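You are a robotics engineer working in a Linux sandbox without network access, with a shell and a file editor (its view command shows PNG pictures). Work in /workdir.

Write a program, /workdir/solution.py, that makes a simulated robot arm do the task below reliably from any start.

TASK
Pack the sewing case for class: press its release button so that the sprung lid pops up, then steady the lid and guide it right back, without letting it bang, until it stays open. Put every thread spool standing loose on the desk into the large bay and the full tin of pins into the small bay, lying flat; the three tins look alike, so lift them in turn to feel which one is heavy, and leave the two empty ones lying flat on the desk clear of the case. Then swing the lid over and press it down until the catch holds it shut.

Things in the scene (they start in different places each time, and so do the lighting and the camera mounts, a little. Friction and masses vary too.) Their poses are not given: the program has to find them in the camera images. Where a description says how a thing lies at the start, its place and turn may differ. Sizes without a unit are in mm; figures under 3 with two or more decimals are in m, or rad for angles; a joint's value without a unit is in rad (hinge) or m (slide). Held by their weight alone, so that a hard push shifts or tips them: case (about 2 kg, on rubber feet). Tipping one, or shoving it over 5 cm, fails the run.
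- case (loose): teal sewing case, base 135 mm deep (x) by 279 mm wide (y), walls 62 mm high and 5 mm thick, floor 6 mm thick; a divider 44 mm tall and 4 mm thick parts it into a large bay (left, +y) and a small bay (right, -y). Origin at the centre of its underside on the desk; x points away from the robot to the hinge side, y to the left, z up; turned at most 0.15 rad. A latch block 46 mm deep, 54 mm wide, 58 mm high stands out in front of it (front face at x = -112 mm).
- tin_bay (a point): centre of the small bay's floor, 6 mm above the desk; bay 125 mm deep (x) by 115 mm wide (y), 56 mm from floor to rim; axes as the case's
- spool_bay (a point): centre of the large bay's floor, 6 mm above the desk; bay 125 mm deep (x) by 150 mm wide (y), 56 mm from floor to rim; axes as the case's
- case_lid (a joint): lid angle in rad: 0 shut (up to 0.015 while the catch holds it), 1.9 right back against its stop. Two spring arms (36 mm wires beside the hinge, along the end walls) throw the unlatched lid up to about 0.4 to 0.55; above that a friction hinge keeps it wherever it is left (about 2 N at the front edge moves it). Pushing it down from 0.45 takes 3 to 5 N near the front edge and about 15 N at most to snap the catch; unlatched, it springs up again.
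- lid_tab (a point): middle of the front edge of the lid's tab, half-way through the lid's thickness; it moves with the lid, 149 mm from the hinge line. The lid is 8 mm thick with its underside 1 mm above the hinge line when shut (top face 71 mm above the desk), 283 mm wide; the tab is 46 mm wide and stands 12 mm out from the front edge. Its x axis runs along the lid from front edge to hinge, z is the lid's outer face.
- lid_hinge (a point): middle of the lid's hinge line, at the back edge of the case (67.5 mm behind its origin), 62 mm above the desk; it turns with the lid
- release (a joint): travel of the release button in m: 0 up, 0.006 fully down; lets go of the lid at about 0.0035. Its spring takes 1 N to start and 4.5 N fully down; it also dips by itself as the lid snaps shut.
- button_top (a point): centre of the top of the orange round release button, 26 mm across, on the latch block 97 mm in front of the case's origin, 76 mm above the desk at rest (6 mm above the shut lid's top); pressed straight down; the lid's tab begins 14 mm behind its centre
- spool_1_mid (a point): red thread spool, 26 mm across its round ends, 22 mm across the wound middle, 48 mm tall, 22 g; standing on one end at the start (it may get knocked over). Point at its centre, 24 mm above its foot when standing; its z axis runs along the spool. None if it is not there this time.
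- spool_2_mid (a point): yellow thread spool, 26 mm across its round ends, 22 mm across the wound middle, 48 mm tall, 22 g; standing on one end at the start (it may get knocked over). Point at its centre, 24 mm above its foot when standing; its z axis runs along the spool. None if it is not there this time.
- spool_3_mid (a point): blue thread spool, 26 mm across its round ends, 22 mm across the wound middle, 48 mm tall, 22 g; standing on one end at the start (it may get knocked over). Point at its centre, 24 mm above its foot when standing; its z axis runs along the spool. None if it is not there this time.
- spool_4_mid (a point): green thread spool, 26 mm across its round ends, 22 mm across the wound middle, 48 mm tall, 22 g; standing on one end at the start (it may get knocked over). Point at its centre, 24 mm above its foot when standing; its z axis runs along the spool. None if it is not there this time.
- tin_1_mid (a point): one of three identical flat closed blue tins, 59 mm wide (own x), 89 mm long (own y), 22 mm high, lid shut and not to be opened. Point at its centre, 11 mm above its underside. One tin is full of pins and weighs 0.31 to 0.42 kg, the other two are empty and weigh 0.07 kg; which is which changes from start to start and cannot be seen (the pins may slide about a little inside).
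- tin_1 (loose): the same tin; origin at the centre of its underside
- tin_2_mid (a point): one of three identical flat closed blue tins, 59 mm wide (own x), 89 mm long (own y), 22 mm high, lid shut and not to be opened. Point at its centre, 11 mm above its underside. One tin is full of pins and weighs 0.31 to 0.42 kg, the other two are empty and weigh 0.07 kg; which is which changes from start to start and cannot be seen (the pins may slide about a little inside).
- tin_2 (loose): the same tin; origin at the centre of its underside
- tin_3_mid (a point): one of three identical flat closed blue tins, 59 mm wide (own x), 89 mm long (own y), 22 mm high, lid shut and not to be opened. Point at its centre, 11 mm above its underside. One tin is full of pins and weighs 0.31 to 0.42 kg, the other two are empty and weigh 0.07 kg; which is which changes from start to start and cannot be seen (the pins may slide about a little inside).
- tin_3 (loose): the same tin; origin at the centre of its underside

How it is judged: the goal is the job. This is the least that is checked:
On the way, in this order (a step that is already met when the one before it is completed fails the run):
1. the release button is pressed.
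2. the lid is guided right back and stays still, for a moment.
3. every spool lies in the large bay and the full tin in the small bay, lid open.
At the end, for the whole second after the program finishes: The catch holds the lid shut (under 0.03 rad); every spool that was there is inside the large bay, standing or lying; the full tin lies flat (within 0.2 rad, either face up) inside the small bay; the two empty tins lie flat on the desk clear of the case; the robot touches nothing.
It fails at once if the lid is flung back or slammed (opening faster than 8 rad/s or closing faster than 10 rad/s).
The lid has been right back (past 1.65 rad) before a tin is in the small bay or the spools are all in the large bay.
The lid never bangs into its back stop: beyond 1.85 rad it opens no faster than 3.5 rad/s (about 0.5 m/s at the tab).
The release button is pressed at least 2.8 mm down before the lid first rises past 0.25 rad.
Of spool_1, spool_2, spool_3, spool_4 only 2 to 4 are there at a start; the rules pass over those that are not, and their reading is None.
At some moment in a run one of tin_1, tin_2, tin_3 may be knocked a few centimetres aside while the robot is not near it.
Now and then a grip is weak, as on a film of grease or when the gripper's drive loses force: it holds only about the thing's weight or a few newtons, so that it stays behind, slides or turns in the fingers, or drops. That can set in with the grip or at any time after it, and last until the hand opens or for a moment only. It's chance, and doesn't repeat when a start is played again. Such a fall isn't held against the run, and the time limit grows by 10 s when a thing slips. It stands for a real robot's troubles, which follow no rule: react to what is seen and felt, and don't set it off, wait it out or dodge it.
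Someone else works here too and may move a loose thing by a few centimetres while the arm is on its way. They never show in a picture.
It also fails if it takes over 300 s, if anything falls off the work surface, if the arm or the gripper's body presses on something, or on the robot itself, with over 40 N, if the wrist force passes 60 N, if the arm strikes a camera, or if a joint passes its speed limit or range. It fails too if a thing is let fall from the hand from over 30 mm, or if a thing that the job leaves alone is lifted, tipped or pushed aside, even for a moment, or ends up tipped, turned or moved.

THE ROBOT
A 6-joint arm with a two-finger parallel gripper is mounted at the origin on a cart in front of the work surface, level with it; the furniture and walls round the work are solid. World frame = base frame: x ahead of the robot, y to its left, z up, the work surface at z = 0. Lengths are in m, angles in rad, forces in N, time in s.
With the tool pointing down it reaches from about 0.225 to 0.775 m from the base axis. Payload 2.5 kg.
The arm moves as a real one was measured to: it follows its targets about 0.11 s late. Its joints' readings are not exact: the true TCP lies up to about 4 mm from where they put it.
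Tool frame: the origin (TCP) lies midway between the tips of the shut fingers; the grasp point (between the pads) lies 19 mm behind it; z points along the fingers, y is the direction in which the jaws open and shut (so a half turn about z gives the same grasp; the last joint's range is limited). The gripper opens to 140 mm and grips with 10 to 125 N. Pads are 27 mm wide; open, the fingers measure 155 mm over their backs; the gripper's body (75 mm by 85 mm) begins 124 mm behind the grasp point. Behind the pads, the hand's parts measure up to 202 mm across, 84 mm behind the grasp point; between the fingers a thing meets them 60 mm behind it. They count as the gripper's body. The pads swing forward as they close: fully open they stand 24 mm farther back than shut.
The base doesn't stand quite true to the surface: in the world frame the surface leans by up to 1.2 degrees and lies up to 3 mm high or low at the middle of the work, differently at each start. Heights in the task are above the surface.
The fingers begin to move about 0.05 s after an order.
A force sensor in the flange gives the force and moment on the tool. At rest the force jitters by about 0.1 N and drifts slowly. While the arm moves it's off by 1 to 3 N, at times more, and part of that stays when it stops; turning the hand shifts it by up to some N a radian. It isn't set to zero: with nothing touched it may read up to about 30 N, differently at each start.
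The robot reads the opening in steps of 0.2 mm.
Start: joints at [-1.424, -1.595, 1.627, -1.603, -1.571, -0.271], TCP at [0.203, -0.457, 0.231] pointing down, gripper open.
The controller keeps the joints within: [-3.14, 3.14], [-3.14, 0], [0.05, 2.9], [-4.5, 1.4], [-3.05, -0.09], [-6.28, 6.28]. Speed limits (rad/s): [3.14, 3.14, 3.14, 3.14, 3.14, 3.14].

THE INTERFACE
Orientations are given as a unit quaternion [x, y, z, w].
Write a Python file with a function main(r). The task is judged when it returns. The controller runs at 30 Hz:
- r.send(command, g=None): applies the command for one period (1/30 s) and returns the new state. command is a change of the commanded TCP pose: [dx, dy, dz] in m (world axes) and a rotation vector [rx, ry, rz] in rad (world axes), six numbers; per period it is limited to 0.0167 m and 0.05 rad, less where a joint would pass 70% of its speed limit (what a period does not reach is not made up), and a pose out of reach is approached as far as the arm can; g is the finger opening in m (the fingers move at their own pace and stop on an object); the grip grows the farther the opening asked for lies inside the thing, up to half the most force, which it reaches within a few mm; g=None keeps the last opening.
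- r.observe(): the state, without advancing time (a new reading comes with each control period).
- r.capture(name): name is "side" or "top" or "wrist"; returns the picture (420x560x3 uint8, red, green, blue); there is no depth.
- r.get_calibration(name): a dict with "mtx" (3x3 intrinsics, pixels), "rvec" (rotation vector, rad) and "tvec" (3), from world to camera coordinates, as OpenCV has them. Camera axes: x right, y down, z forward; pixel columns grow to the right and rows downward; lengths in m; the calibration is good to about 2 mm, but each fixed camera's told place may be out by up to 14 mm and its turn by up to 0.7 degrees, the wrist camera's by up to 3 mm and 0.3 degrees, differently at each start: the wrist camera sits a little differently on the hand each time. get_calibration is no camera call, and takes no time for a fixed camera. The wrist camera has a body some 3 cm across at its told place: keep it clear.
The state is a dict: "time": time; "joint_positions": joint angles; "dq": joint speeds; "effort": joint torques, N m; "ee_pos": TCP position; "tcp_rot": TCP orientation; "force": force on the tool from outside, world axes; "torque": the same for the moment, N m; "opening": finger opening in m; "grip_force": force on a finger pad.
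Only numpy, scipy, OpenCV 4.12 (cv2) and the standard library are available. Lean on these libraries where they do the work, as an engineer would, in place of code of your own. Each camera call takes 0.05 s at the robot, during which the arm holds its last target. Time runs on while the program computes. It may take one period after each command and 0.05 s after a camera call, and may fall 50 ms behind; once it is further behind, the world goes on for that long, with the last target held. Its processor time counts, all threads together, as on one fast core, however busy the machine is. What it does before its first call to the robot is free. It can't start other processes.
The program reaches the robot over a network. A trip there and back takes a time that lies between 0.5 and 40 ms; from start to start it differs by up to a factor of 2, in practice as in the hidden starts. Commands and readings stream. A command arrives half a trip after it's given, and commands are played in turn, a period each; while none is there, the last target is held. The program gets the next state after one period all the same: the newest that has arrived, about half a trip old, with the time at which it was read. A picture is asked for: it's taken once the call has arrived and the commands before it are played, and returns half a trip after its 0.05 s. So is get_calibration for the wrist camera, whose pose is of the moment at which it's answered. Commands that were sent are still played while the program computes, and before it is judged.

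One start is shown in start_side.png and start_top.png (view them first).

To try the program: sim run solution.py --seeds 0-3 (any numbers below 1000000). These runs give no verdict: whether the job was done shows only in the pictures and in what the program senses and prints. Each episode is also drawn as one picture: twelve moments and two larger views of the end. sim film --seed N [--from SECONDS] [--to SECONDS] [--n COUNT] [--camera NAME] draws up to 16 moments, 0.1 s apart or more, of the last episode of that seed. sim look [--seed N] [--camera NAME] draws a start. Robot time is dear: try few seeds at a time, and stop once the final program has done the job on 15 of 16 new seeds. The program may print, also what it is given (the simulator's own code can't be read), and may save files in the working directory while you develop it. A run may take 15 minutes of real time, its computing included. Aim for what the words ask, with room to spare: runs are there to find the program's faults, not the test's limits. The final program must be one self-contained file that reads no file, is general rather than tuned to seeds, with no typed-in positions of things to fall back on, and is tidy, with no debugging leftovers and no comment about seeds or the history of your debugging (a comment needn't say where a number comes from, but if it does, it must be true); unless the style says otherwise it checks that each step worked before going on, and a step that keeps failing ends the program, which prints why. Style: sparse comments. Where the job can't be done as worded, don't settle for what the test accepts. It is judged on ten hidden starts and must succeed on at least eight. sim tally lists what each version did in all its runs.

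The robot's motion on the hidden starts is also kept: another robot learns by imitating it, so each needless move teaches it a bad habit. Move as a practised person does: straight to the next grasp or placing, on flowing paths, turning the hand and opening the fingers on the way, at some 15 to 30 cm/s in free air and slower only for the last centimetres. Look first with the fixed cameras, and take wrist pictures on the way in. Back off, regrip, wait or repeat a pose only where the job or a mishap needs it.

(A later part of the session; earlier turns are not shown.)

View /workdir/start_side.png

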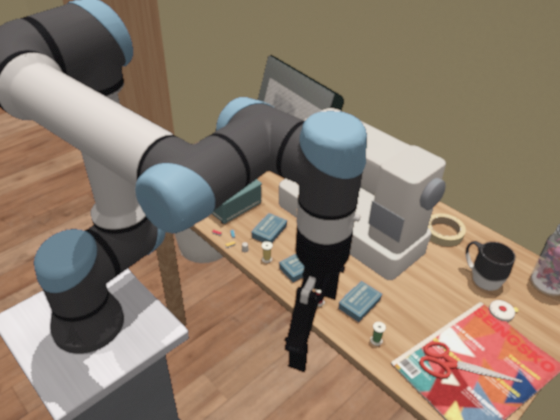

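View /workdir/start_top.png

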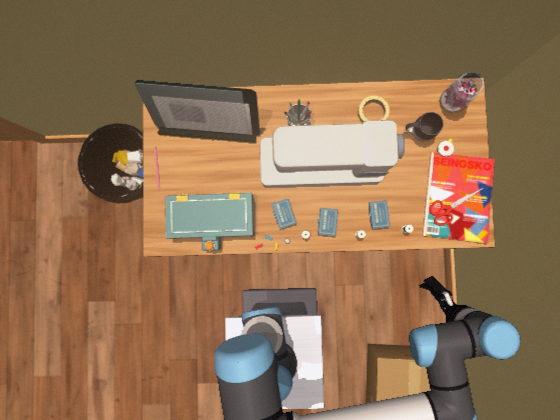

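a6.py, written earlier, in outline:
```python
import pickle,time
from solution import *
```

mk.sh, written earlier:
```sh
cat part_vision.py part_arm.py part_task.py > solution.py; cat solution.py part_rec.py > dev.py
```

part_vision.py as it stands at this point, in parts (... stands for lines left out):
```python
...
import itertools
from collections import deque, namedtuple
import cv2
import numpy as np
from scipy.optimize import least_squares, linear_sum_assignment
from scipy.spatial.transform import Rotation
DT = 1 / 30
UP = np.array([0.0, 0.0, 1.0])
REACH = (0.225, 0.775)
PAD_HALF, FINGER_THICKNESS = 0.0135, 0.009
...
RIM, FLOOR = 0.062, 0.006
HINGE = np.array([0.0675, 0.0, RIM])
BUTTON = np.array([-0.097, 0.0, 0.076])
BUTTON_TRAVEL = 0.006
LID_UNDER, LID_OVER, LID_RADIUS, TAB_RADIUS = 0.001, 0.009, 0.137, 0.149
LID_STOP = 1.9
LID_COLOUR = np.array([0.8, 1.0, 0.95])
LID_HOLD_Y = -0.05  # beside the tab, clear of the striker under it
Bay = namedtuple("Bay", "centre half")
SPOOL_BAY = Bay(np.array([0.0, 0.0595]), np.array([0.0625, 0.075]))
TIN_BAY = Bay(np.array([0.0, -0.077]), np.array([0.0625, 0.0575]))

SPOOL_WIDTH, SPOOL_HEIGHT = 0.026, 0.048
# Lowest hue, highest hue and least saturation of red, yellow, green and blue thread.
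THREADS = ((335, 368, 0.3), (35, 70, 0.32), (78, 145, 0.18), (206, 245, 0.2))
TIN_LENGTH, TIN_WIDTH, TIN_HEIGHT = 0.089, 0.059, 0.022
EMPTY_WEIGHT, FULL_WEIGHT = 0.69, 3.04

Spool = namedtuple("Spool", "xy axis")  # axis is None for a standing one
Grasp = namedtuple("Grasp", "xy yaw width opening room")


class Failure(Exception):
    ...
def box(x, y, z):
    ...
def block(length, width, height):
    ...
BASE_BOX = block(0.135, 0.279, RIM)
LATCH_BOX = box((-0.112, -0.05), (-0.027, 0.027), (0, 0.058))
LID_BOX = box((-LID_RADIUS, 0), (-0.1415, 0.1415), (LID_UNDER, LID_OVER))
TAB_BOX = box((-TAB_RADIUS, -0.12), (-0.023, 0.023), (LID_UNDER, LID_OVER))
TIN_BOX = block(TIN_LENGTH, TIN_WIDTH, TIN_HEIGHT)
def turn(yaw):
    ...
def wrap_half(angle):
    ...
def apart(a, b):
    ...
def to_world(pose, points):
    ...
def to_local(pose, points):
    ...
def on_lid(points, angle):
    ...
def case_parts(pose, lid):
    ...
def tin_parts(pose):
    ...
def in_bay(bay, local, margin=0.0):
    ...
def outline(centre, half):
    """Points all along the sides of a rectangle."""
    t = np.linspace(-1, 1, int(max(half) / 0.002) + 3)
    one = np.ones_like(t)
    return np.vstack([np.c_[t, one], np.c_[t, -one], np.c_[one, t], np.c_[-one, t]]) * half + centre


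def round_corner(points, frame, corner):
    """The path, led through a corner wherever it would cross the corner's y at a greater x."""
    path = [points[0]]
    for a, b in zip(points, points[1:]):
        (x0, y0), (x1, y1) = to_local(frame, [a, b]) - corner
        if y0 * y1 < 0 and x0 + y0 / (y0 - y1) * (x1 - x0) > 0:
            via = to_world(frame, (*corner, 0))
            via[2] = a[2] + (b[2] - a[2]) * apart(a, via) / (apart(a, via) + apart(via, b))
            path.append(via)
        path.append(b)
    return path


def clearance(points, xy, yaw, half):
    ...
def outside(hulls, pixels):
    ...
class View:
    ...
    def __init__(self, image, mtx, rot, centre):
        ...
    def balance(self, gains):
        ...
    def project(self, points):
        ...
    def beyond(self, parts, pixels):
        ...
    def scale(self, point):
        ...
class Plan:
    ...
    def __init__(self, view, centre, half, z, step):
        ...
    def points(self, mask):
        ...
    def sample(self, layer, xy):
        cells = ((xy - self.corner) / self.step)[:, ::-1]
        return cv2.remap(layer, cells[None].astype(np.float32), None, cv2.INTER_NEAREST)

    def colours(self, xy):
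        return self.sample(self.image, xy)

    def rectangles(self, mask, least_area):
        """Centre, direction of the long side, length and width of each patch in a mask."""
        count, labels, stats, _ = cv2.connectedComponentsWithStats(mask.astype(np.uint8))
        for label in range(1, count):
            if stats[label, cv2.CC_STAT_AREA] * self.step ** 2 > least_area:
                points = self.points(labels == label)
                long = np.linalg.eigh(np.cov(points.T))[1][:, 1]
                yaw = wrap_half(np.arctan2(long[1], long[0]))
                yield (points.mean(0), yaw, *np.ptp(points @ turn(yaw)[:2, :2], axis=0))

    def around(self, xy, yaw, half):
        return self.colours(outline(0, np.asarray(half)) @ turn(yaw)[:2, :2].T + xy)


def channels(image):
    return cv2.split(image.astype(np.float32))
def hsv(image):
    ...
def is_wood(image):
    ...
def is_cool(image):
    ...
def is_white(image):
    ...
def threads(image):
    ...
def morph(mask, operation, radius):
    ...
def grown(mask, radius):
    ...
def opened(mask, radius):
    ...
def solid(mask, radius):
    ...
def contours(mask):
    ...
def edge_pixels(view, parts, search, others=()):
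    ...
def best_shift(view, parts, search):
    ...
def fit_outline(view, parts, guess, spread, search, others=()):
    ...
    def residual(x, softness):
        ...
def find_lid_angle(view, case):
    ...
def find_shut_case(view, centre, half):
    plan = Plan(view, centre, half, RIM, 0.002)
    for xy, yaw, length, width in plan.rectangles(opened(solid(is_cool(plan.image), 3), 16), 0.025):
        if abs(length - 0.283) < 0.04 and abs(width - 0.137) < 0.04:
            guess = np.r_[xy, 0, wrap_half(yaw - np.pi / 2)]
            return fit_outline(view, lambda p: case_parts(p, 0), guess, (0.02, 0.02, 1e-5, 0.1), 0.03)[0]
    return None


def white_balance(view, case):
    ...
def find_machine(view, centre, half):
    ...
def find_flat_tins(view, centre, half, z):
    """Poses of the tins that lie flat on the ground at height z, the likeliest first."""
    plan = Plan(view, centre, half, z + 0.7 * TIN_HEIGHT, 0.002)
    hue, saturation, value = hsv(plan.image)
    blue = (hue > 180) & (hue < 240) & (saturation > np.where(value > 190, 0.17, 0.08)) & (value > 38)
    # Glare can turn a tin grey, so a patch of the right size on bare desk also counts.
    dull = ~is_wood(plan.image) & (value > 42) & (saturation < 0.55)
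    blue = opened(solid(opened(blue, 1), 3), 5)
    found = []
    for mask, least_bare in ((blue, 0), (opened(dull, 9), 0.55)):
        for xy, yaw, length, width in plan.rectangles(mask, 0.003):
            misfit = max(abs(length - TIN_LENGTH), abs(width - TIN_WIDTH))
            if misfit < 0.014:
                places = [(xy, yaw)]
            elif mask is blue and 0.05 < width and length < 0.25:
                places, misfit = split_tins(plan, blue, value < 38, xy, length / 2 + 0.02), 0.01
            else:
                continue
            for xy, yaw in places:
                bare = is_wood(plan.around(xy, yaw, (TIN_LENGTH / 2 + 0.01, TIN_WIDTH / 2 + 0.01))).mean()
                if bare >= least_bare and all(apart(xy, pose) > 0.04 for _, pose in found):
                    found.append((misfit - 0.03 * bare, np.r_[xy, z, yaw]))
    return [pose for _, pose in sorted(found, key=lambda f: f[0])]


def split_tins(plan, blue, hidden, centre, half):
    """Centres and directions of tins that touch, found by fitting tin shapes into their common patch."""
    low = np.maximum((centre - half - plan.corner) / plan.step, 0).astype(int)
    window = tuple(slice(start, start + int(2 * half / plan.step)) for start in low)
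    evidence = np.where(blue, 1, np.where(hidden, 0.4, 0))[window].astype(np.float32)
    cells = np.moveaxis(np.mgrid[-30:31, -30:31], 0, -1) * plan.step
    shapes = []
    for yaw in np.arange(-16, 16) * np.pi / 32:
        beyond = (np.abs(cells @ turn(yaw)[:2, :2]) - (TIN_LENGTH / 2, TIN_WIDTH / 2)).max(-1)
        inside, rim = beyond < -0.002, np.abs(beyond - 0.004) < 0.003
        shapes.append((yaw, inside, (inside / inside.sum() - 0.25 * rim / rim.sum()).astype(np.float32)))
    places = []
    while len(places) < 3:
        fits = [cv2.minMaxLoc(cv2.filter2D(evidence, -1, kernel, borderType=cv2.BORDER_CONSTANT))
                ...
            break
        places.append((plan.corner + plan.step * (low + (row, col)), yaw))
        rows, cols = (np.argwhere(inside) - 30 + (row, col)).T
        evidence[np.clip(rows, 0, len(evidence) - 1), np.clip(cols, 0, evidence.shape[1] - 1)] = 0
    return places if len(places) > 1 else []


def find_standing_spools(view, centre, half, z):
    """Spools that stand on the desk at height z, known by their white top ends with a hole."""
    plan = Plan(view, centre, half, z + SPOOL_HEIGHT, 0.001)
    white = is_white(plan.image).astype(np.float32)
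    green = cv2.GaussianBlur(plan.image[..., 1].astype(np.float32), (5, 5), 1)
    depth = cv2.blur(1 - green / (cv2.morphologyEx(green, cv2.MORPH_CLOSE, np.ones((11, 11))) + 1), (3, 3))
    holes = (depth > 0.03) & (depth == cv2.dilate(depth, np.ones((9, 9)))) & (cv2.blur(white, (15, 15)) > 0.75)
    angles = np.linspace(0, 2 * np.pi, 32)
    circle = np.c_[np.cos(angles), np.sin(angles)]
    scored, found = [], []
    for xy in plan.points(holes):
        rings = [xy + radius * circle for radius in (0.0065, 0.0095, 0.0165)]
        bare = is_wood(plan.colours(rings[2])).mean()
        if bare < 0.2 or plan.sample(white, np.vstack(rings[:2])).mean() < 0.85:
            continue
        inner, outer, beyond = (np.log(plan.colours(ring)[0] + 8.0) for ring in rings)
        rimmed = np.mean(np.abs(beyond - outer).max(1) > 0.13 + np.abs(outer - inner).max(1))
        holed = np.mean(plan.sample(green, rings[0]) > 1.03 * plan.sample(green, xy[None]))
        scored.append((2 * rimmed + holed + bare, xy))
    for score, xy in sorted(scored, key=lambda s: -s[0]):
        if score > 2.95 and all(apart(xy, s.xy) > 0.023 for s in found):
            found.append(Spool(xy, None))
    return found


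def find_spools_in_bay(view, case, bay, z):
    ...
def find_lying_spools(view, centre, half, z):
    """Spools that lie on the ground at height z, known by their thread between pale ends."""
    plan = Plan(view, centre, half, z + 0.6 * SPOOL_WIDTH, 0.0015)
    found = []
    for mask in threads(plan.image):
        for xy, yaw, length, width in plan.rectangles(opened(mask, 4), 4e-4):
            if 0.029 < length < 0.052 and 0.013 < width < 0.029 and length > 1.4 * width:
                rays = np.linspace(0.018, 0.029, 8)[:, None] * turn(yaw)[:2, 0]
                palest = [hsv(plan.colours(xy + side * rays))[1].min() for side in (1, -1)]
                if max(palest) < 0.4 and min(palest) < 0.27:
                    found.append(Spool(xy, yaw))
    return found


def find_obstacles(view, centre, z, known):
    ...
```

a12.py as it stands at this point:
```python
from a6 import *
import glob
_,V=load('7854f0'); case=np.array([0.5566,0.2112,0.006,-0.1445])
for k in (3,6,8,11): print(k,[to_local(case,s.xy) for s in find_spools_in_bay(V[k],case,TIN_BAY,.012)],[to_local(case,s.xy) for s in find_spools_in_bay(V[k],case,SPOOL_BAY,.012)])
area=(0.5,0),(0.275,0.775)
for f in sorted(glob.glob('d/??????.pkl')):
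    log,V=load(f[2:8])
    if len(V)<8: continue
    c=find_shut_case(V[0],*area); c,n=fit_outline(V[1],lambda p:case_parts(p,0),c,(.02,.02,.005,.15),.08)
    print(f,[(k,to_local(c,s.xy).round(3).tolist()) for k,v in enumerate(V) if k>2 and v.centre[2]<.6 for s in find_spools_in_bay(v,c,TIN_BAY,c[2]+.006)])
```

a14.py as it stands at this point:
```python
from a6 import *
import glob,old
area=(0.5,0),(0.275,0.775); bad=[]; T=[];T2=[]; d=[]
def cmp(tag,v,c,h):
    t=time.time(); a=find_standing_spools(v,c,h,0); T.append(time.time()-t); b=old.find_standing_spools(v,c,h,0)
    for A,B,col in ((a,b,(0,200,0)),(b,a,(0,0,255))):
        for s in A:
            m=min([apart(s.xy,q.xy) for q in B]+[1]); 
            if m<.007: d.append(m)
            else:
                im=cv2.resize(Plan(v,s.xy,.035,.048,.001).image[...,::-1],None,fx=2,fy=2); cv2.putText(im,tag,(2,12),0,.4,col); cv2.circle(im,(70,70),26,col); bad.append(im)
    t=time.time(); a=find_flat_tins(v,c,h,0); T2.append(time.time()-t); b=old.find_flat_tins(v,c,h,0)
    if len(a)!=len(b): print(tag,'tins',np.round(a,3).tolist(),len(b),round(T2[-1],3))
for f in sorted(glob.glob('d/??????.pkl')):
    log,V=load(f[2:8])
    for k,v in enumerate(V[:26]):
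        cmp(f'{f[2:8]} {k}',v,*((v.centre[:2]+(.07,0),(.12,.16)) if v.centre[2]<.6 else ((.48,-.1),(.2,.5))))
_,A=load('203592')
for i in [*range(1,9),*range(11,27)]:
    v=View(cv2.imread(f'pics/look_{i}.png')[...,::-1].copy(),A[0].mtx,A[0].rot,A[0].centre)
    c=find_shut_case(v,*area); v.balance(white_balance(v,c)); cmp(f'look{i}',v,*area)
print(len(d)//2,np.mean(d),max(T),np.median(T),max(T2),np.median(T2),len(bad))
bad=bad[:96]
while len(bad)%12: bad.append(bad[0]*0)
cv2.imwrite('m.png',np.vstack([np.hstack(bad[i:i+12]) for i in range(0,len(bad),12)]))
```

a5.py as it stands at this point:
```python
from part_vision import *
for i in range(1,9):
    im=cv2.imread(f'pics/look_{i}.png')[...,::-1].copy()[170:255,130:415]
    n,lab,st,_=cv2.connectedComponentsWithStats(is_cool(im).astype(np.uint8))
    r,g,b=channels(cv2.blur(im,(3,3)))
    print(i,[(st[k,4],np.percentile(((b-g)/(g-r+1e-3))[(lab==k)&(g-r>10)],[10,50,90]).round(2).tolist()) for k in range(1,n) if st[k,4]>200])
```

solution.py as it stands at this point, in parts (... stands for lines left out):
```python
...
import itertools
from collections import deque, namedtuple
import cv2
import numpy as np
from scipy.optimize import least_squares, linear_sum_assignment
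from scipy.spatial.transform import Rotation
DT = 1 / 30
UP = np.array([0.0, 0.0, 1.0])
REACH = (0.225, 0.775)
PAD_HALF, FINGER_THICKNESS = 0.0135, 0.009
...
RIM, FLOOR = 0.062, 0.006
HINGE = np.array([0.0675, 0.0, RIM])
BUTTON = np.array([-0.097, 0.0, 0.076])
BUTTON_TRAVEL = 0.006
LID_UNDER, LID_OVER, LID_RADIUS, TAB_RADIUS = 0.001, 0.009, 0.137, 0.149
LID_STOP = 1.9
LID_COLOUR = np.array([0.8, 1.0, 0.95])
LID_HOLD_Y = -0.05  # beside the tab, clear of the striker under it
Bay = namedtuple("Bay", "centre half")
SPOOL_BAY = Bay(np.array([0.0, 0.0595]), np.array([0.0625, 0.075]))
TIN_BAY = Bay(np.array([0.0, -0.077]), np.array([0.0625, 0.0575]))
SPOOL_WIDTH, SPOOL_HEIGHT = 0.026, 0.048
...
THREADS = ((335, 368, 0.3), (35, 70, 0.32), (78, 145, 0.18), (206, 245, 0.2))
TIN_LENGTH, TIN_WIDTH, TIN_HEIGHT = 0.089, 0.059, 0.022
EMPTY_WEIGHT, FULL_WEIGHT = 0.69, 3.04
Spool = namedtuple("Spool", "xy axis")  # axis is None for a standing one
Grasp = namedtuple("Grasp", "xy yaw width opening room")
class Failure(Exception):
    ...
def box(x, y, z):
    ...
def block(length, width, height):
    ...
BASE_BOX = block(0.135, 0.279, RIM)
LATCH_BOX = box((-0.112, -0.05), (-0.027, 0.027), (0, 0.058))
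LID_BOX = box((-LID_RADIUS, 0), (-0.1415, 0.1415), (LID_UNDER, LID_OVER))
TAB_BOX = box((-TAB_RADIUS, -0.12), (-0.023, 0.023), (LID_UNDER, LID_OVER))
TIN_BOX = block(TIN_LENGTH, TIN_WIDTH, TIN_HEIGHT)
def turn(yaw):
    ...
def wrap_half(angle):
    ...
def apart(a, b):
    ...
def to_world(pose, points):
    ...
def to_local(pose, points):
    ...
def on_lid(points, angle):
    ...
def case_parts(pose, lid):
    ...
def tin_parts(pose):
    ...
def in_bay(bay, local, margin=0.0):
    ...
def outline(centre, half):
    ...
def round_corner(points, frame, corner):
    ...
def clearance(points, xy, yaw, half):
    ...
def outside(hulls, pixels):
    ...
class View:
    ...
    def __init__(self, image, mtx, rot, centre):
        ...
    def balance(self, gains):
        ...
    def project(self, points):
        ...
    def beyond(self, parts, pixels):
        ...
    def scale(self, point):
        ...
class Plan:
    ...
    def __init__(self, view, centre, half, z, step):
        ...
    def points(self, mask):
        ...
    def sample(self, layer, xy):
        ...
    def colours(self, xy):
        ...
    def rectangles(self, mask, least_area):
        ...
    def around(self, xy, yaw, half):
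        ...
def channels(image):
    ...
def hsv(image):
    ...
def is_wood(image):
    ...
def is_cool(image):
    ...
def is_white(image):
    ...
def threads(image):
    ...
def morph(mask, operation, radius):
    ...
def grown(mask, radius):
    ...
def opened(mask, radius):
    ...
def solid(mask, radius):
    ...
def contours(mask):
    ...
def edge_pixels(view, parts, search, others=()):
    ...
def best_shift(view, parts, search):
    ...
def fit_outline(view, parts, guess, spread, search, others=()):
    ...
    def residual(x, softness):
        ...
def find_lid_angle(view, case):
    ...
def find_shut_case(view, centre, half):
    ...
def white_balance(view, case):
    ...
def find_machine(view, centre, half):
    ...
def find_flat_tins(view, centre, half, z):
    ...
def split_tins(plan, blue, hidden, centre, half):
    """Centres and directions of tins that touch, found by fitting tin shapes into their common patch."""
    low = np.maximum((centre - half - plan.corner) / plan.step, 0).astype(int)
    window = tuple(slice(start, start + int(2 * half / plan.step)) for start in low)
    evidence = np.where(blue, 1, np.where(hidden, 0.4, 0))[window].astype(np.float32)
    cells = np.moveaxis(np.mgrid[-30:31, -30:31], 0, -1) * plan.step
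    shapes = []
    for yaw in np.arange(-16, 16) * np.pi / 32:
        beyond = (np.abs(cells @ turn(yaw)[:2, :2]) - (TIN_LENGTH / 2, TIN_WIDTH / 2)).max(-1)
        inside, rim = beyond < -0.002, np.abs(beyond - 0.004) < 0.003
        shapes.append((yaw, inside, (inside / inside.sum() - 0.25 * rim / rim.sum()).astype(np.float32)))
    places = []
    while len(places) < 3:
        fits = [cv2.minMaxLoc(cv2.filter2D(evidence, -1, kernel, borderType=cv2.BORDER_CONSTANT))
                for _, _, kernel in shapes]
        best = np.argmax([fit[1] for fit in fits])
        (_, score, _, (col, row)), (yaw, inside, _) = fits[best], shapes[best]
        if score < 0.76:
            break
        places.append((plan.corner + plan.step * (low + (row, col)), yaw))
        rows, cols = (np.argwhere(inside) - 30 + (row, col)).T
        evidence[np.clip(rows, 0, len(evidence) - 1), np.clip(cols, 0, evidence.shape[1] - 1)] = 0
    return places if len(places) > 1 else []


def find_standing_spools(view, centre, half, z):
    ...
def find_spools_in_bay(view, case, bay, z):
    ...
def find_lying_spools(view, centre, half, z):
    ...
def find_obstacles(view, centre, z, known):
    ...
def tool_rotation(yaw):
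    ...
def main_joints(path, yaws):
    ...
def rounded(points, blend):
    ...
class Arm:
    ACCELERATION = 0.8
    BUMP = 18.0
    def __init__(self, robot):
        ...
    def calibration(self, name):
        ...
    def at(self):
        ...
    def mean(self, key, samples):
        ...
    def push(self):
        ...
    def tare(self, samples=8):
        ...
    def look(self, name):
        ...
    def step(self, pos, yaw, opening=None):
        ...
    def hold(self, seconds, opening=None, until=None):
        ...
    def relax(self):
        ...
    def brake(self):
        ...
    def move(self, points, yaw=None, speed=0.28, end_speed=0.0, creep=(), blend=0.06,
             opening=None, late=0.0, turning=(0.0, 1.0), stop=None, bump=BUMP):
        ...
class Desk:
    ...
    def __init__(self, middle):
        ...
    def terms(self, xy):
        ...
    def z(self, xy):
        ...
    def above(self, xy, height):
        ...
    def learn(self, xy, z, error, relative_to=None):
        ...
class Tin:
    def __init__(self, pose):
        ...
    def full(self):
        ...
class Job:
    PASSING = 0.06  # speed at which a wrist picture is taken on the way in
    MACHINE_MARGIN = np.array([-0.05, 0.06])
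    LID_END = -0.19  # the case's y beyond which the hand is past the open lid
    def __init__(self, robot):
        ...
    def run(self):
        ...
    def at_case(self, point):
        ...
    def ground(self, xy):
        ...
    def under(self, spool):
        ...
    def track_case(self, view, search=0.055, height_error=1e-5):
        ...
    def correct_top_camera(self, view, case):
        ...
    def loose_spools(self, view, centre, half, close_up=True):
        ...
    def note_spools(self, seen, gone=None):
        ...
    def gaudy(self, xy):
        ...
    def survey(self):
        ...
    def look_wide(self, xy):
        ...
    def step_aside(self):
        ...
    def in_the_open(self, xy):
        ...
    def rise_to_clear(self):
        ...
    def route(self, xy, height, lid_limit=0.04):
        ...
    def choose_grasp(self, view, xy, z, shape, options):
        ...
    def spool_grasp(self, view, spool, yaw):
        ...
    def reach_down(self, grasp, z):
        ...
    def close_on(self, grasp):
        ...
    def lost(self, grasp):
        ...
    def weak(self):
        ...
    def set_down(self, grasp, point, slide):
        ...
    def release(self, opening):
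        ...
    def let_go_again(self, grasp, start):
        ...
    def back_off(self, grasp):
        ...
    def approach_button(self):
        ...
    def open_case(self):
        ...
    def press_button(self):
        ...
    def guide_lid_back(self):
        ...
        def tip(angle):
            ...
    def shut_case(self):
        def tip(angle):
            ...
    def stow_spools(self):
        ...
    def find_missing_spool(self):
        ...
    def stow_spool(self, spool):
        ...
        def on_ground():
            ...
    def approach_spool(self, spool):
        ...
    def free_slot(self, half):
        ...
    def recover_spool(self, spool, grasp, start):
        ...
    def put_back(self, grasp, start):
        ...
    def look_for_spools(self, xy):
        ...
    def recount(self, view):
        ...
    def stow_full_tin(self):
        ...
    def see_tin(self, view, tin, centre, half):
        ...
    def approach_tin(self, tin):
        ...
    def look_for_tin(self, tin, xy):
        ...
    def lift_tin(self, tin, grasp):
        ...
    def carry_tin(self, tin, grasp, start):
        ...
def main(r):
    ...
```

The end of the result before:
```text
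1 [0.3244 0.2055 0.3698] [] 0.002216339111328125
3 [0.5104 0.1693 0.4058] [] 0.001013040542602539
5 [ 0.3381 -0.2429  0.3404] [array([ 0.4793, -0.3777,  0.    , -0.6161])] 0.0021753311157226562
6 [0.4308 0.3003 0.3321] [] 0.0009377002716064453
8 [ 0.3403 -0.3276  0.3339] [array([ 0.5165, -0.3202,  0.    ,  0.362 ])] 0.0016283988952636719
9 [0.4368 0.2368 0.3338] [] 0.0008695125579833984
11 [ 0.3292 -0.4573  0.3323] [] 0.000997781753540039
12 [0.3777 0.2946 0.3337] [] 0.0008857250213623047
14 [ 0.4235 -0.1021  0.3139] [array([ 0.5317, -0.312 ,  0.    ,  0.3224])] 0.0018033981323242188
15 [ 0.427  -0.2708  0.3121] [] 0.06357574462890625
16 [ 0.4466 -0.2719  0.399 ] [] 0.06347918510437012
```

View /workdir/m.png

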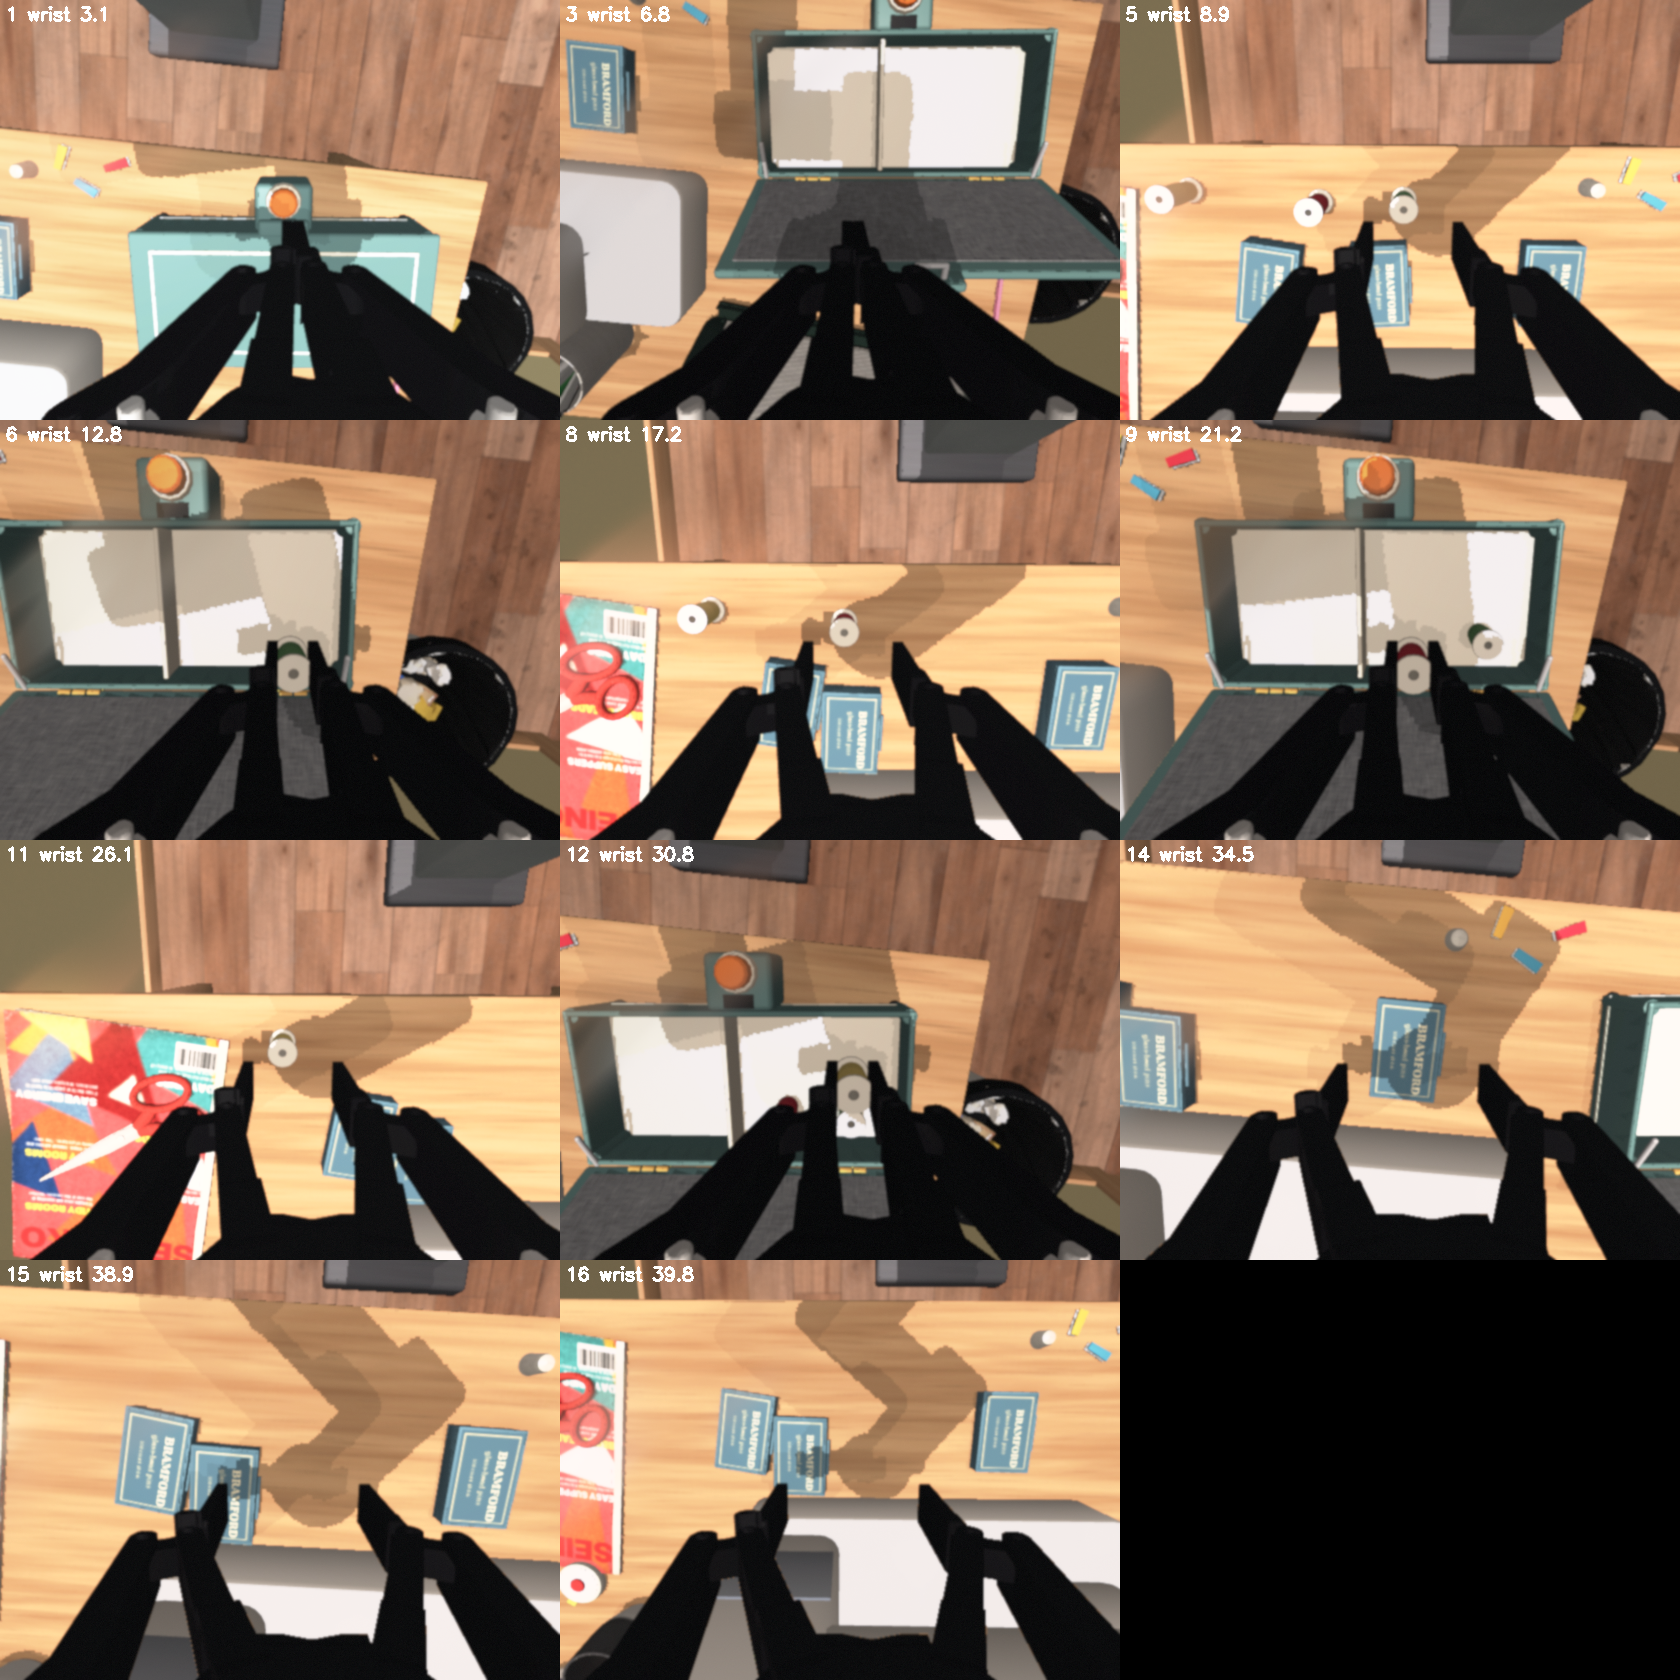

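```bash
cd /workdir; sed 's/^        if score < 0.76:/        print(score,yaw);IM.append(evidence.copy())\n        if score < 0.76:/' solution.py > dbg.py; echo "IM=[]" >> dbg.py; python3 - <<'E'
from a6 import *
import dbg
log,V=load('f187fa')
ims=[]
for k in (7,8,15,16):
    v=V[k]; dbg.IM.clear(); print(k,dbg.find_flat_tins(v,np.array([.5,-.35]),.12,0))
    ims.append(np.hstack([cv2.resize(Plan(v,(.5,-.35),.12,.0154,.002).image[...,::-1],(360,360))]+[cv2.resize(np.uint8(np.dstack([e]*3)*255),(360,360)) for e in (dbg.IM+[np.zeros((3,3))]*2)[:2]]))
cv2.imwrite('m.png',np.vstack(ims))
E
```

View /workdir/m.png

```text
0.9104548096656799 -0.09817477042468103
0.9230504631996155 0.0
0.10271614789962769 1.3744467859455345
7 [array([ 0.5   , -0.376 ,  0.    , -0.0982]), array([ 0.526, -0.318,  0.   ,  0.   ])]
8 [array([ 0.5165, -0.3202,  0.    ,  0.362 ])]
0.8746389746665955 -1.5707963267948966
0.3292173445224762 1.4726215563702154
15 []
0.8802428245544434 1.3744467859455345
0.5410586595535278 -0.2945243112740431
16 []
```

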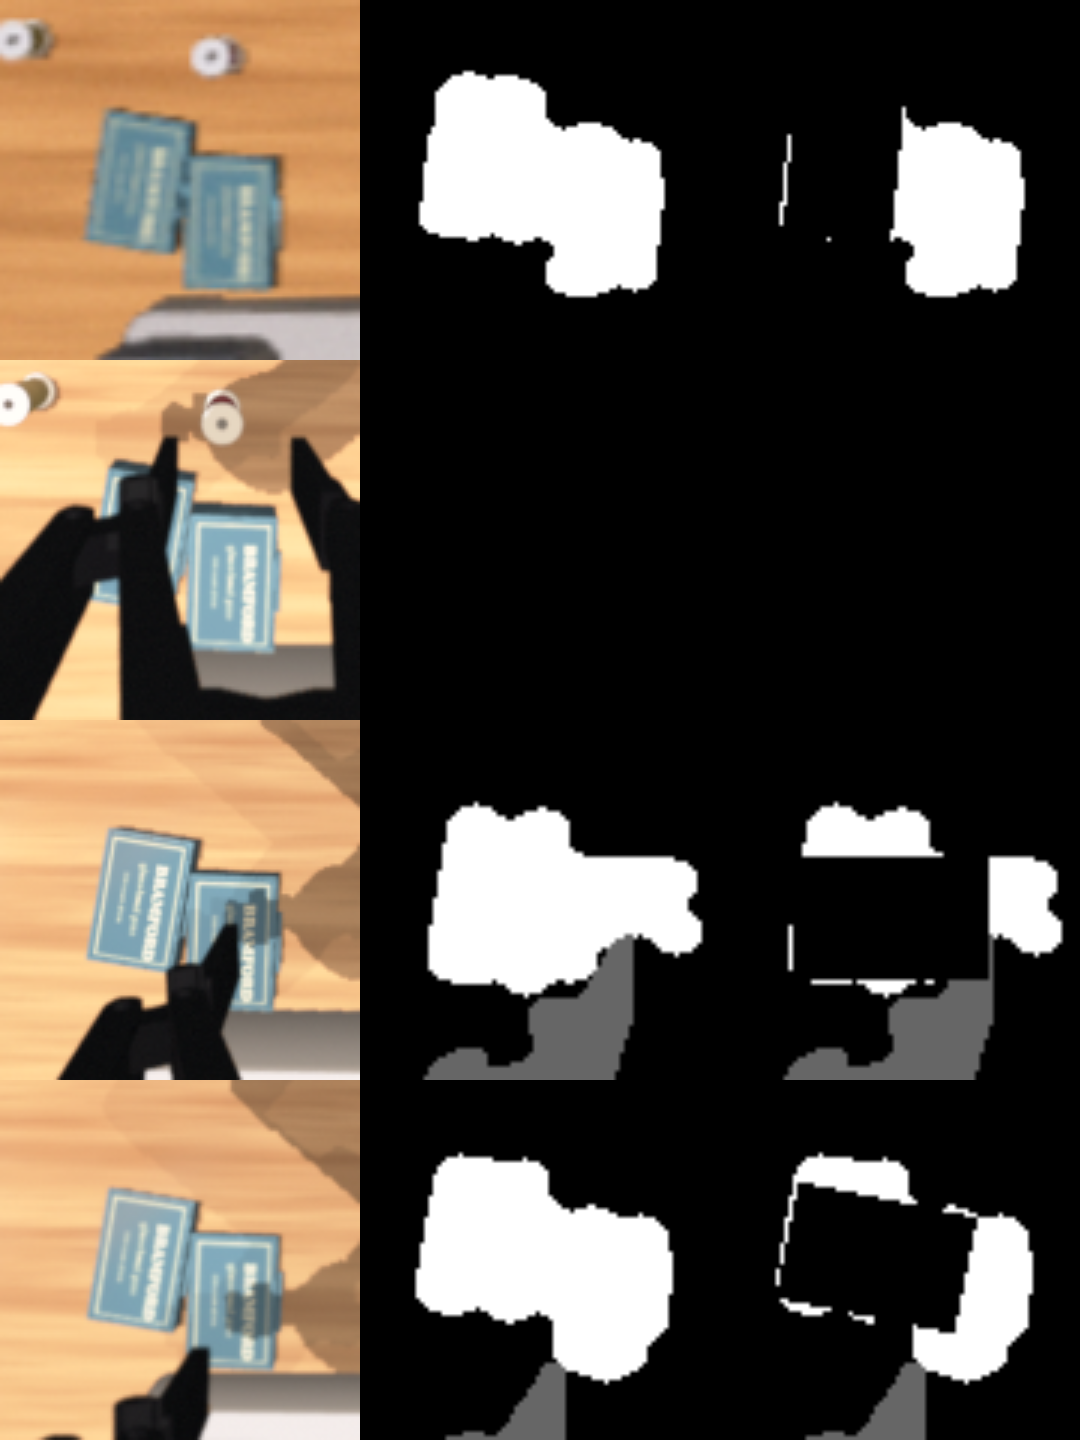

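```bash
cd /workdir; python3 - <<'E'
s=open('part_vision.py').read()
a=s.index("    def rectangles(self"); b=s.index("    def around(self")
s=s[:a]+'''    def patches(self, mask, least_area):
        count, labels, stats, _ = cv2.connectedComponentsWithStats(mask.astype(np.uint8))
        return [self.points(labels == label) for label in range(1, count)
                if stats[label, cv2.CC_STAT_AREA] * self.step ** 2 > least_area]

'''+s[b:]
s=s.replace('''def round_corner(''','''def rectangle(points):
    """Centre, direction of the long side, length and width of a patch of points."""
    long = np.linalg.eigh(np.cov(points.T))[1][:, 1]
    yaw = wrap_half(np.arctan2(long[1], long[0]))
    return (points.mean(0), yaw, *np.ptp(points @ turn(yaw)[:2, :2], axis=0))


def round_corner(''')
s=s.replace("in plan.rectangles(opened(solid(is_cool(plan.image), 3), 16), 0.025):","in map(rectangle, plan.patches(opened(solid(is_cool(plan.image), 3), 16), 0.025)):")
s=s.replace("in plan.rectangles(opened(mask, 4), 4e-4):","in map(rectangle, plan.patches(opened(mask, 4), 4e-4)):")
a=s.index("    for mask, least_bare in"); b=s.index("def find_standing_spools")
s=s[:a]+'''    for mask, least_bare in ((blue, 0), (opened(dull, 9), 0.55)):
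        for points in plan.patches(mask, 0.003):
            double = 1.4 < len(points) * plan.step ** 2 / (TIN_LENGTH * TIN_WIDTH) < 2.7
            for xy, yaw, *size in split_pair(points) if double else [rectangle(points)]:
                bare = is_wood(plan.around(xy, yaw, TIN_HALF + 0.01)).mean()
                if (tin_misfit(size) < 0.014 and bare >= max(least_bare, 0.35 * double)
                        and all(apart(xy, pose) > 0.04 for _, pose in found)):
                    found.append((tin_misfit(size) - 0.03 * bare, np.r_[xy, z, yaw]))
                    DBG.append((xy,np.median(plan.sample(hue,points)),np.percentile(plan.sample(saturation,points),90),bare,double,least_bare))
    return [pose for _, pose in sorted(found, key=lambda f: f[0])]
DBG=[]

def tin_misfit(size):
    return np.abs(size - 2 * TIN_HALF).max()


def split_pair(points):
    """The rectangles of two tins that touch, found by trying straight cuts through their common patch."""
    def enclosing(part):
        xy, size, degrees = cv2.minAreaRect(part.astype(np.float32))
        return np.array(xy), wrap_half(np.radians(degrees + 90 * (size[0] < size[1]))), max(size), min(size)

    pairs = []
    for angle, offset in itertools.product(np.linspace(0, np.pi, 20, endpoint=False), (-0.008, 0, 0.008)):
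        side = (points - points.mean(0)) @ turn(angle)[:2, 0] - offset
        pairs.append([enclosing(points[side > 0.001]), enclosing(points[side < -0.001])])
    return min(pairs, key=lambda pair: sum(tin_misfit(part[2:]) for part in pair))


'''+s[b:]
s=s.replace("EMPTY_WEIGHT, FULL","TIN_HALF = np.array([TIN_LENGTH, TIN_WIDTH]) / 2\nEMPTY_WEIGHT, FULL",1)
open('part_vision.py','w').write(s)
E
sh mk.sh; cat > a16.py <<'E'
from a6 import *
import glob
area=(0.5,0),(0.275,0.775); R=[];T=[]
def cmp(tag,v,c,h):
    DBG.clear(); t=time.time(); find_flat_tins(v,c,h,0); T.append(time.time()-t)
    for d in DBG: R.append((tag,v,*d))
for f in sorted(glob.glob('d/??????.pkl')):
    log,V=load(f[2:8])
    for k,v in enumerate(V[:26]):
        if f[2:8]=='203592' and .6<v.centre[2] and np.linalg.norm(v.centre-V[0].centre)>.1: continue
        cmp(f'{f[2:8]} {k}',v,*((v.centre[:2]+(.07,0),(.12,.2)) if v.centre[2]<.6 else ((.48,-.25),(.2,.4))))
_,A=load('203592')
for i in [*range(1,9),*range(11,27)]:
    v=View(cv2.imread(f'pics/look_{i}.png')[...,::-1].copy(),A[0].mtx,A[0].rot,A[0].centre)
    c=find_shut_case(v,*area); v.balance(white_balance(v,c)); cmp(f'look{i}',v,*area)
print(max(T),np.median(T))
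true=[r for r in R if -.5<r[2][1]<.05 and not r[6]]
print(len(true),np.percentile([r[3:6] for r in true],[0,1,5,50,95,100],axis=0))
for r in R:
    if not(-.5<r[2][1]<.05) or r[6] or r[5]<.45 or r[3]<190: print(r[0],r[2].round(3),np.array(r[3:]).round(2))
E
python3 a16.py
```

```text
0.04158473014831543 0.004334568977355957
394 [[133.8462   0.1082   0.2583]
 [140.       0.1111   0.4078]
 [176.8546   0.2402   0.6417]
 [190.9091   0.3196   1.    ]
 [195.9017   0.3621   1.    ]
 [200.6897   0.3733   1.    ]]
09eb8e 0 [ 0.507 -0.241] [186.49   0.33   0.98   0.     0.  ]
09eb8e 0 [ 0.481 -0.113] [183.75   0.31   1.     0.     0.55]
09eb8e 0 [ 0.536 -0.437] [182.22   0.32   1.     0.     0.55]
09eb8e 11 [0.5   0.116] [36.    0.19  0.55  0.    0.55]
09eb8e 18 [0.5   0.116] [60.    0.16  0.57  0.    0.55]
09eb8e 21 [0.5   0.116] [60.    0.16  0.57  0.    0.55]
09eb8e 24 [0.5   0.115] [60.    0.17  0.57  0.    0.55]
0e5587 0 [ 0.496 -0.035] [189.73   0.34   1.     0.     0.  ]
0e5587 0 [ 0.499 -0.234] [189.73   0.34   1.     0.     0.  ]
0e5587 2 [ 0.473 -0.374] [189.     0.36   1.     0.     0.  ]
0e5587 2 [ 0.496 -0.036] [189.33   0.37   1.     0.     0.  ]
0e5587 2 [ 0.499 -0.235] [189.23   0.36   1.     0.     0.  ]
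0ed593 0 [ 0.504 -0.024] [180.     0.31   1.     0.     0.55]
0ed593 0 [ 0.507 -0.356] [180.     0.31   1.     0.     0.55]
0ed593 0 [ 0.513 -0.211] [180.     0.31   1.     0.     0.55]
203592 0 [ 0.502 -0.222] [177.78   0.3    1.     0.     0.55]
203592 0 [ 0.505 -0.382] [177.78   0.29   1.     0.     0.55]
203592 0 [ 0.509 -0.059] [177.86   0.31   1.     0.     0.55]
203592 5 [ 0.502 -0.222] [180.     0.3    1.     0.     0.55]
203592 5 [ 0.505 -0.382] [177.78   0.3    1.     0.     0.55]
203592 5 [ 0.51  -0.058] [180.     0.31   1.     0.     0.55]
203592 7 [ 0.32  -0.037] [195.94   0.32   0.43   0.     0.  ]
203592 7 [ 0.491 -0.162] [194.77   0.31   0.49   1.     0.  ]
203592 7 [ 0.505 -0.382] [177.69   0.3    1.     0.     0.55]
203592 10 [ 0.409 -0.184] [194.77   0.31   0.49   1.     0.  ]
203592 10 [ 0.45  -0.225] [194.77   0.31   0.53   1.     0.  ]
203592 10 [ 0.505 -0.382] [177.65   0.29   1.     0.     0.55]
203592 10 [ 0.509 -0.059] [177.86   0.3    1.     0.     0.55]
203592 13 [ 0.505 -0.369] [195.45   0.31   0.48   1.     0.  ]
203592 13 [ 0.502 -0.222] [177.78   0.3    1.     0.     0.55]
203592 13 [ 0.509 -0.058] [177.86   0.3    1.     0.     0.55]
203592 20 [0.501 0.133] [195.     0.33   0.     0.     0.  ]
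203592 24 [ 0.505 -0.382] [177.69   0.29   1.     0.     0.55]
203592 24 [ 0.51  -0.058] [180.     0.31   1.     0.     0.55]
464177 0 [ 0.478 -0.058] [180.     0.32   1.     0.     0.55]
464177 0 [ 0.482 -0.373] [180.     0.31   1.     0.     0.55]
464177 0 [ 0.488 -0.224] [180.     0.32   1.     0.     0.55]
464177 18 [0.478 0.189] [194.4    0.28   0.     0.     0.  ]
4a8e00 0 [ 0.477 -0.466] [140.     0.12   1.     0.     0.55]
4a8e00 0 [ 0.494 -0.287] [175.38   0.21   1.     0.     0.55]
4a8e00 0 [ 0.494 -0.141] [182.14   0.32   1.     0.     0.55]
4a8e00 3 [ 0.485 -0.453] [160.     0.11   1.     0.     0.55]
4a8e00 6 [ 0.484 -0.453] [150.     0.11   1.     0.     0.55]
4a8e00 9 [ 0.485 -0.453] [140.     0.11   1.     0.     0.55]
4a8e00 12 [ 0.484 -0.453] [150.     0.11   1.     0.     0.55]
4a8e00 16 [0.489 0.193] [194.12   0.28   0.     0.     0.  ]
5b05d6 0 [ 0.462 -0.252] [170.     0.28   1.     0.     0.55]
5b05d6 0 [ 0.489 -0.048] [173.33   0.29   1.     0.     0.55]
5b05d6 0 [ 0.499 -0.382] [170.     0.28   1.     0.     0.55]
5b05d6 0 [0.615 0.016] [39.18  0.21  0.78  1.    0.55]
5b05d6 10 [0.51  0.077] [203.18   0.31   0.52   0.     0.  ]
5b05d6 11 [ 0.416 -0.557] [169.32   0.38   0.65   0.     0.55]
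5b05d6 12 [ 0.42  -0.551] [169.09   0.37   0.72   0.     0.55]
5b05d6 16 [ 0.416 -0.557] [169.32   0.38   0.64   0.     0.55]
5b05d6 18 [ 0.417 -0.556] [169.71   0.38   0.67   0.     0.55]
5b05d6 22 [ 0.416 -0.557] [169.46   0.38   0.64   0.     0.55]
629142 0 [ 0.504 -0.024] [180.     0.31   1.     0.     0.55]
629142 0 [ 0.507 -0.356] [180.     0.31   1.     0.     0.55]
629142 0 [ 0.513 -0.211] [180.     0.31   1.     0.     0.55]
629142 11 [ 0.488 -0.03 ] [170.71   0.34   1.     0.     0.55]
629142 14 [ 0.479 -0.034] [160.     0.31   0.78   0.     0.55]
629142 19 [ 0.417 -0.556] [168.2    0.37   0.62   0.     0.55]
7854f0 0 [ 0.507 -0.241] [186.49   0.33   0.98   0.     0.  ]
7854f0 0 [ 0.481 -0.113] [183.75   0.31   1.     0.     0.55]
7854f0 0 [ 0.536 -0.437] [182.22   0.32   1.     0.     0.55]
958193 0 [ 0.43  -0.195] [155.     0.24   1.     0.     0.55]
958193 0 [ 0.459 -0.408] [155.51   0.24   0.95   0.     0.55]
958193 0 [ 0.496 -0.045] [154.29   0.24   1.     0.     0.55]
958193 6 [ 0.496 -0.039] [189.77   0.36   1.     0.     0.  ]
958193 9 [0.489 0.126] [200.62   0.37   0.43   0.     0.  ]
958193 10 [ 0.416 -0.556] [174.55   0.44   0.59   0.     0.55]
958193 15 [0.5   0.168] [196.13   0.32   0.     0.     0.  ]
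bbd74b 0 [ 0.494 -0.399] [180.     0.25   1.     0.     0.55]
bbd74b 0 [ 0.512 -0.243] [182.22   0.26   1.     0.     0.55]
bbd74b 0 [ 0.511 -0.078] [182.07   0.26   1.     0.     0.55]
bbd74b 3 [ 0.479 -0.278] [188.82   0.3    1.     0.     0.  ]
bbd74b 3 [ 0.477 -0.115] [189.09   0.31   1.     0.     0.  ]
bbd74b 7 [ 0.462 -0.433] [189.68   0.29   1.     0.     0.  ]
bbd74b 7 [ 0.478 -0.278] [188.57   0.3    1.     0.     0.  ]
bbd74b 7 [ 0.477 -0.114] [188.82   0.3    1.     0.     0.  ]
bbd74b 9 [ 0.47  -0.397] [194.29   0.26   0.4    0.     0.  ]
bbd74b 11 [ 0.478 -0.278] [189.09   0.29   1.     0.     0.  ]
bbd74b 11 [ 0.476 -0.114] [189.09   0.31   1.     0.     0.  ]
bbd74b 11 [0.497 0.034] [200.69   0.34   0.26   0.     0.  ]
bbd74b 15 [ 0.462 -0.433] [189.68   0.3    1.     0.     0.  ]
bbd74b 15 [ 0.477 -0.279] [188.82   0.3    1.     0.     0.  ]
bbd74b 15 [ 0.477 -0.114] [188.33   0.3    1.     0.     0.  ]
bbd74b 19 [0.556 0.1  ] [193.33   0.26   0.     0.     0.  ]
d1c418 0 [ 0.476 -0.368] [133.85   0.16   0.97   0.     0.55]
d1c418 0 [ 0.476 -0.058] [136.     0.18   1.     0.     0.55]
d1c418 3 [ 0.488 -0.369] [189.6    0.27   1.     0.     0.  ]
d1c418 3 [ 0.491 -0.066] [189.38   0.3    1.     0.     0.  ]
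d1c418 6 [ 0.49  -0.369] [189.23   0.27   0.97   0.     0.  ]
d1c418 6 [ 0.489 -0.226] [189.23   0.28   1.     0.     0.  ]
d1c418 6 [ 0.49  -0.067] [189.47   0.3    1.     0.     0.  ]
d1c418 9 [ 0.489 -0.369] [189.6    0.27   0.98   0.     0.  ]
d1c418 9 [ 0.488 -0.226] [189.23   0.28   1.     0.     0.  ]
d1c418 9 [ 0.49  -0.066] [189.68   0.3    1.     0.     0.  ]
d1c418 12 [ 0.489 -0.369] [189.6    0.27   0.98   0.     0.  ]
d1c418 12 [ 0.488 -0.227] [189.23   0.28   1.     0.     0.  ]
d1c418 12 [ 0.491 -0.066] [189.6    0.29   1.     0.     0.  ]
d1c418 13 [ 0.486 -0.372] [195.71   0.3    0.41   0.     0.  ]
d1c418 15 [ 0.491 -0.369] [189.6    0.27   1.     0.     0.  ]
d1c418 15 [ 0.487 -0.227] [189.64   0.28   1.     0.     0.  ]
d1c418 18 [0.488 0.141] [196.1    0.32   0.     0.     0.  ]
d73697 0 [ 0.496 -0.035] [189.73   0.34   1.     0.     0.  ]
d73697 0 [ 0.499 -0.234] [189.73   0.34   1.     0.     0.  ]
d73697 2 [ 0.473 -0.373] [189.     0.36   1.     0.     0.  ]
d73697 2 [ 0.498 -0.235] [189.     0.36   1.     0.     0.  ]
d73697 2 [ 0.496 -0.036] [189.55   0.37   1.     0.     0.  ]
d73697 4 [ 0.472 -0.365] [189.     0.36   1.     0.     0.  ]
d73697 4 [ 0.499 -0.225] [189.28   0.37   1.     0.     0.  ]
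d73697 9 [ 0.474 -0.364] [189.05   0.36   1.     0.     0.  ]
d73697 9 [ 0.496 -0.026] [189.55   0.36   1.     0.     0.  ]
d73697 9 [ 0.499 -0.226] [189.23   0.36   1.     0.     0.  ]
d73697 12 [ 0.474 -0.365] [189.     0.36   1.     0.     0.  ]
d73697 12 [ 0.496 -0.026] [189.77   0.37   1.     0.     0.  ]
d73697 12 [ 0.5   -0.225] [189.33   0.36   1.     0.     0.  ]
d73697 16 [0.531 0.169] [195.79   0.29   0.     0.     0.  ]
e0386e 0 [ 0.507 -0.241] [186.49   0.33   0.98   0.     0.  ]
e0386e 0 [ 0.481 -0.113] [183.75   0.31   1.     0.     0.55]
e0386e 0 [ 0.536 -0.437] [182.22   0.32   1.     0.     0.55]
e0386e 20 [0.547 0.139] [197.14   0.3    0.     0.     0.  ]
f187fa 7 [ 0.526 -0.315] [190.29   0.35   0.76   1.     0.  ]
f187fa 7 [ 0.501 -0.375] [190.29   0.35   0.79   1.     0.  ]
f187fa 8 [ 0.503 -0.322] [195.35   0.31   0.29   0.     0.  ]
f187fa 10 [ 0.528 -0.317] [190.77   0.35   0.63   1.     0.  ]
f187fa 10 [ 0.5   -0.375] [190.77   0.35   0.81   1.     0.  ]
f187fa 13 [ 0.526 -0.315] [190.59   0.35   0.79   1.     0.  ]
f187fa 13 [ 0.501 -0.378] [190.59   0.35   0.8    1.     0.  ]
f187fa 15 [ 0.482 -0.326] [195.88   0.31   0.57   1.     0.55]
f187fa 15 [ 0.504 -0.385] [195.88   0.31   0.63   1.     0.55]
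f187fa 16 [ 0.529 -0.312] [195.     0.31   0.56   1.     0.  ]
f187fa 16 [ 0.497 -0.374] [195.     0.31   0.72   1.     0.  ]
f6c953 0 [ 0.446 -0.444] [168.89   0.27   1.     0.     0.55]
f6c953 0 [ 0.49 -0.11] [167.59   0.27   1.     0.     0.55]
f6c953 0 [ 0.495 -0.242] [168.75   0.27   0.96   0.     0.55]
f6c953 7 [ 0.492 -0.242] [194.71   0.29   0.38   0.     0.  ]
f6c953 15 [ 0.491 -0.258] [195.     0.29   0.41   0.     0.  ]
f6c953 17 [0.581 0.141] [195.56   0.32   0.     0.     0.  ]
look4 [ 0.507 -0.225] [189.77   0.36   1.     0.     0.  ]
look4 [ 0.507 -0.024] [189.73   0.37   1.     0.     0.  ]
look7 [ 0.498 -0.248] [189.68   0.28   1.     0.     0.  ]
look7 [ 0.509 -0.029] [189.38   0.29   1.     0.     0.  ]
look7 [ 0.407 -0.539] [168.57   0.49   0.63   0.     0.55]
look13 [ 0.507 -0.085] [189.68   0.29   1.     0.     0.  ]
look16 [ 0.515 -0.093] [189.73   0.3    1.     0.     0.  ]
look18 [ 0.413 -0.56 ] [174.49   0.52   0.66   0.     0.55]
look18 [0.704 0.465] [45.    0.15  0.82  0.    0.55]
look20 [ 0.504 -0.377] [189.23   0.28   0.98   0.     0.  ]
look20 [ 0.505 -0.23 ] [189.6    0.28   1.     0.     0.  ]
look23 [ 0.481 -0.427] [140.     0.11   1.     0.     0.55]
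```

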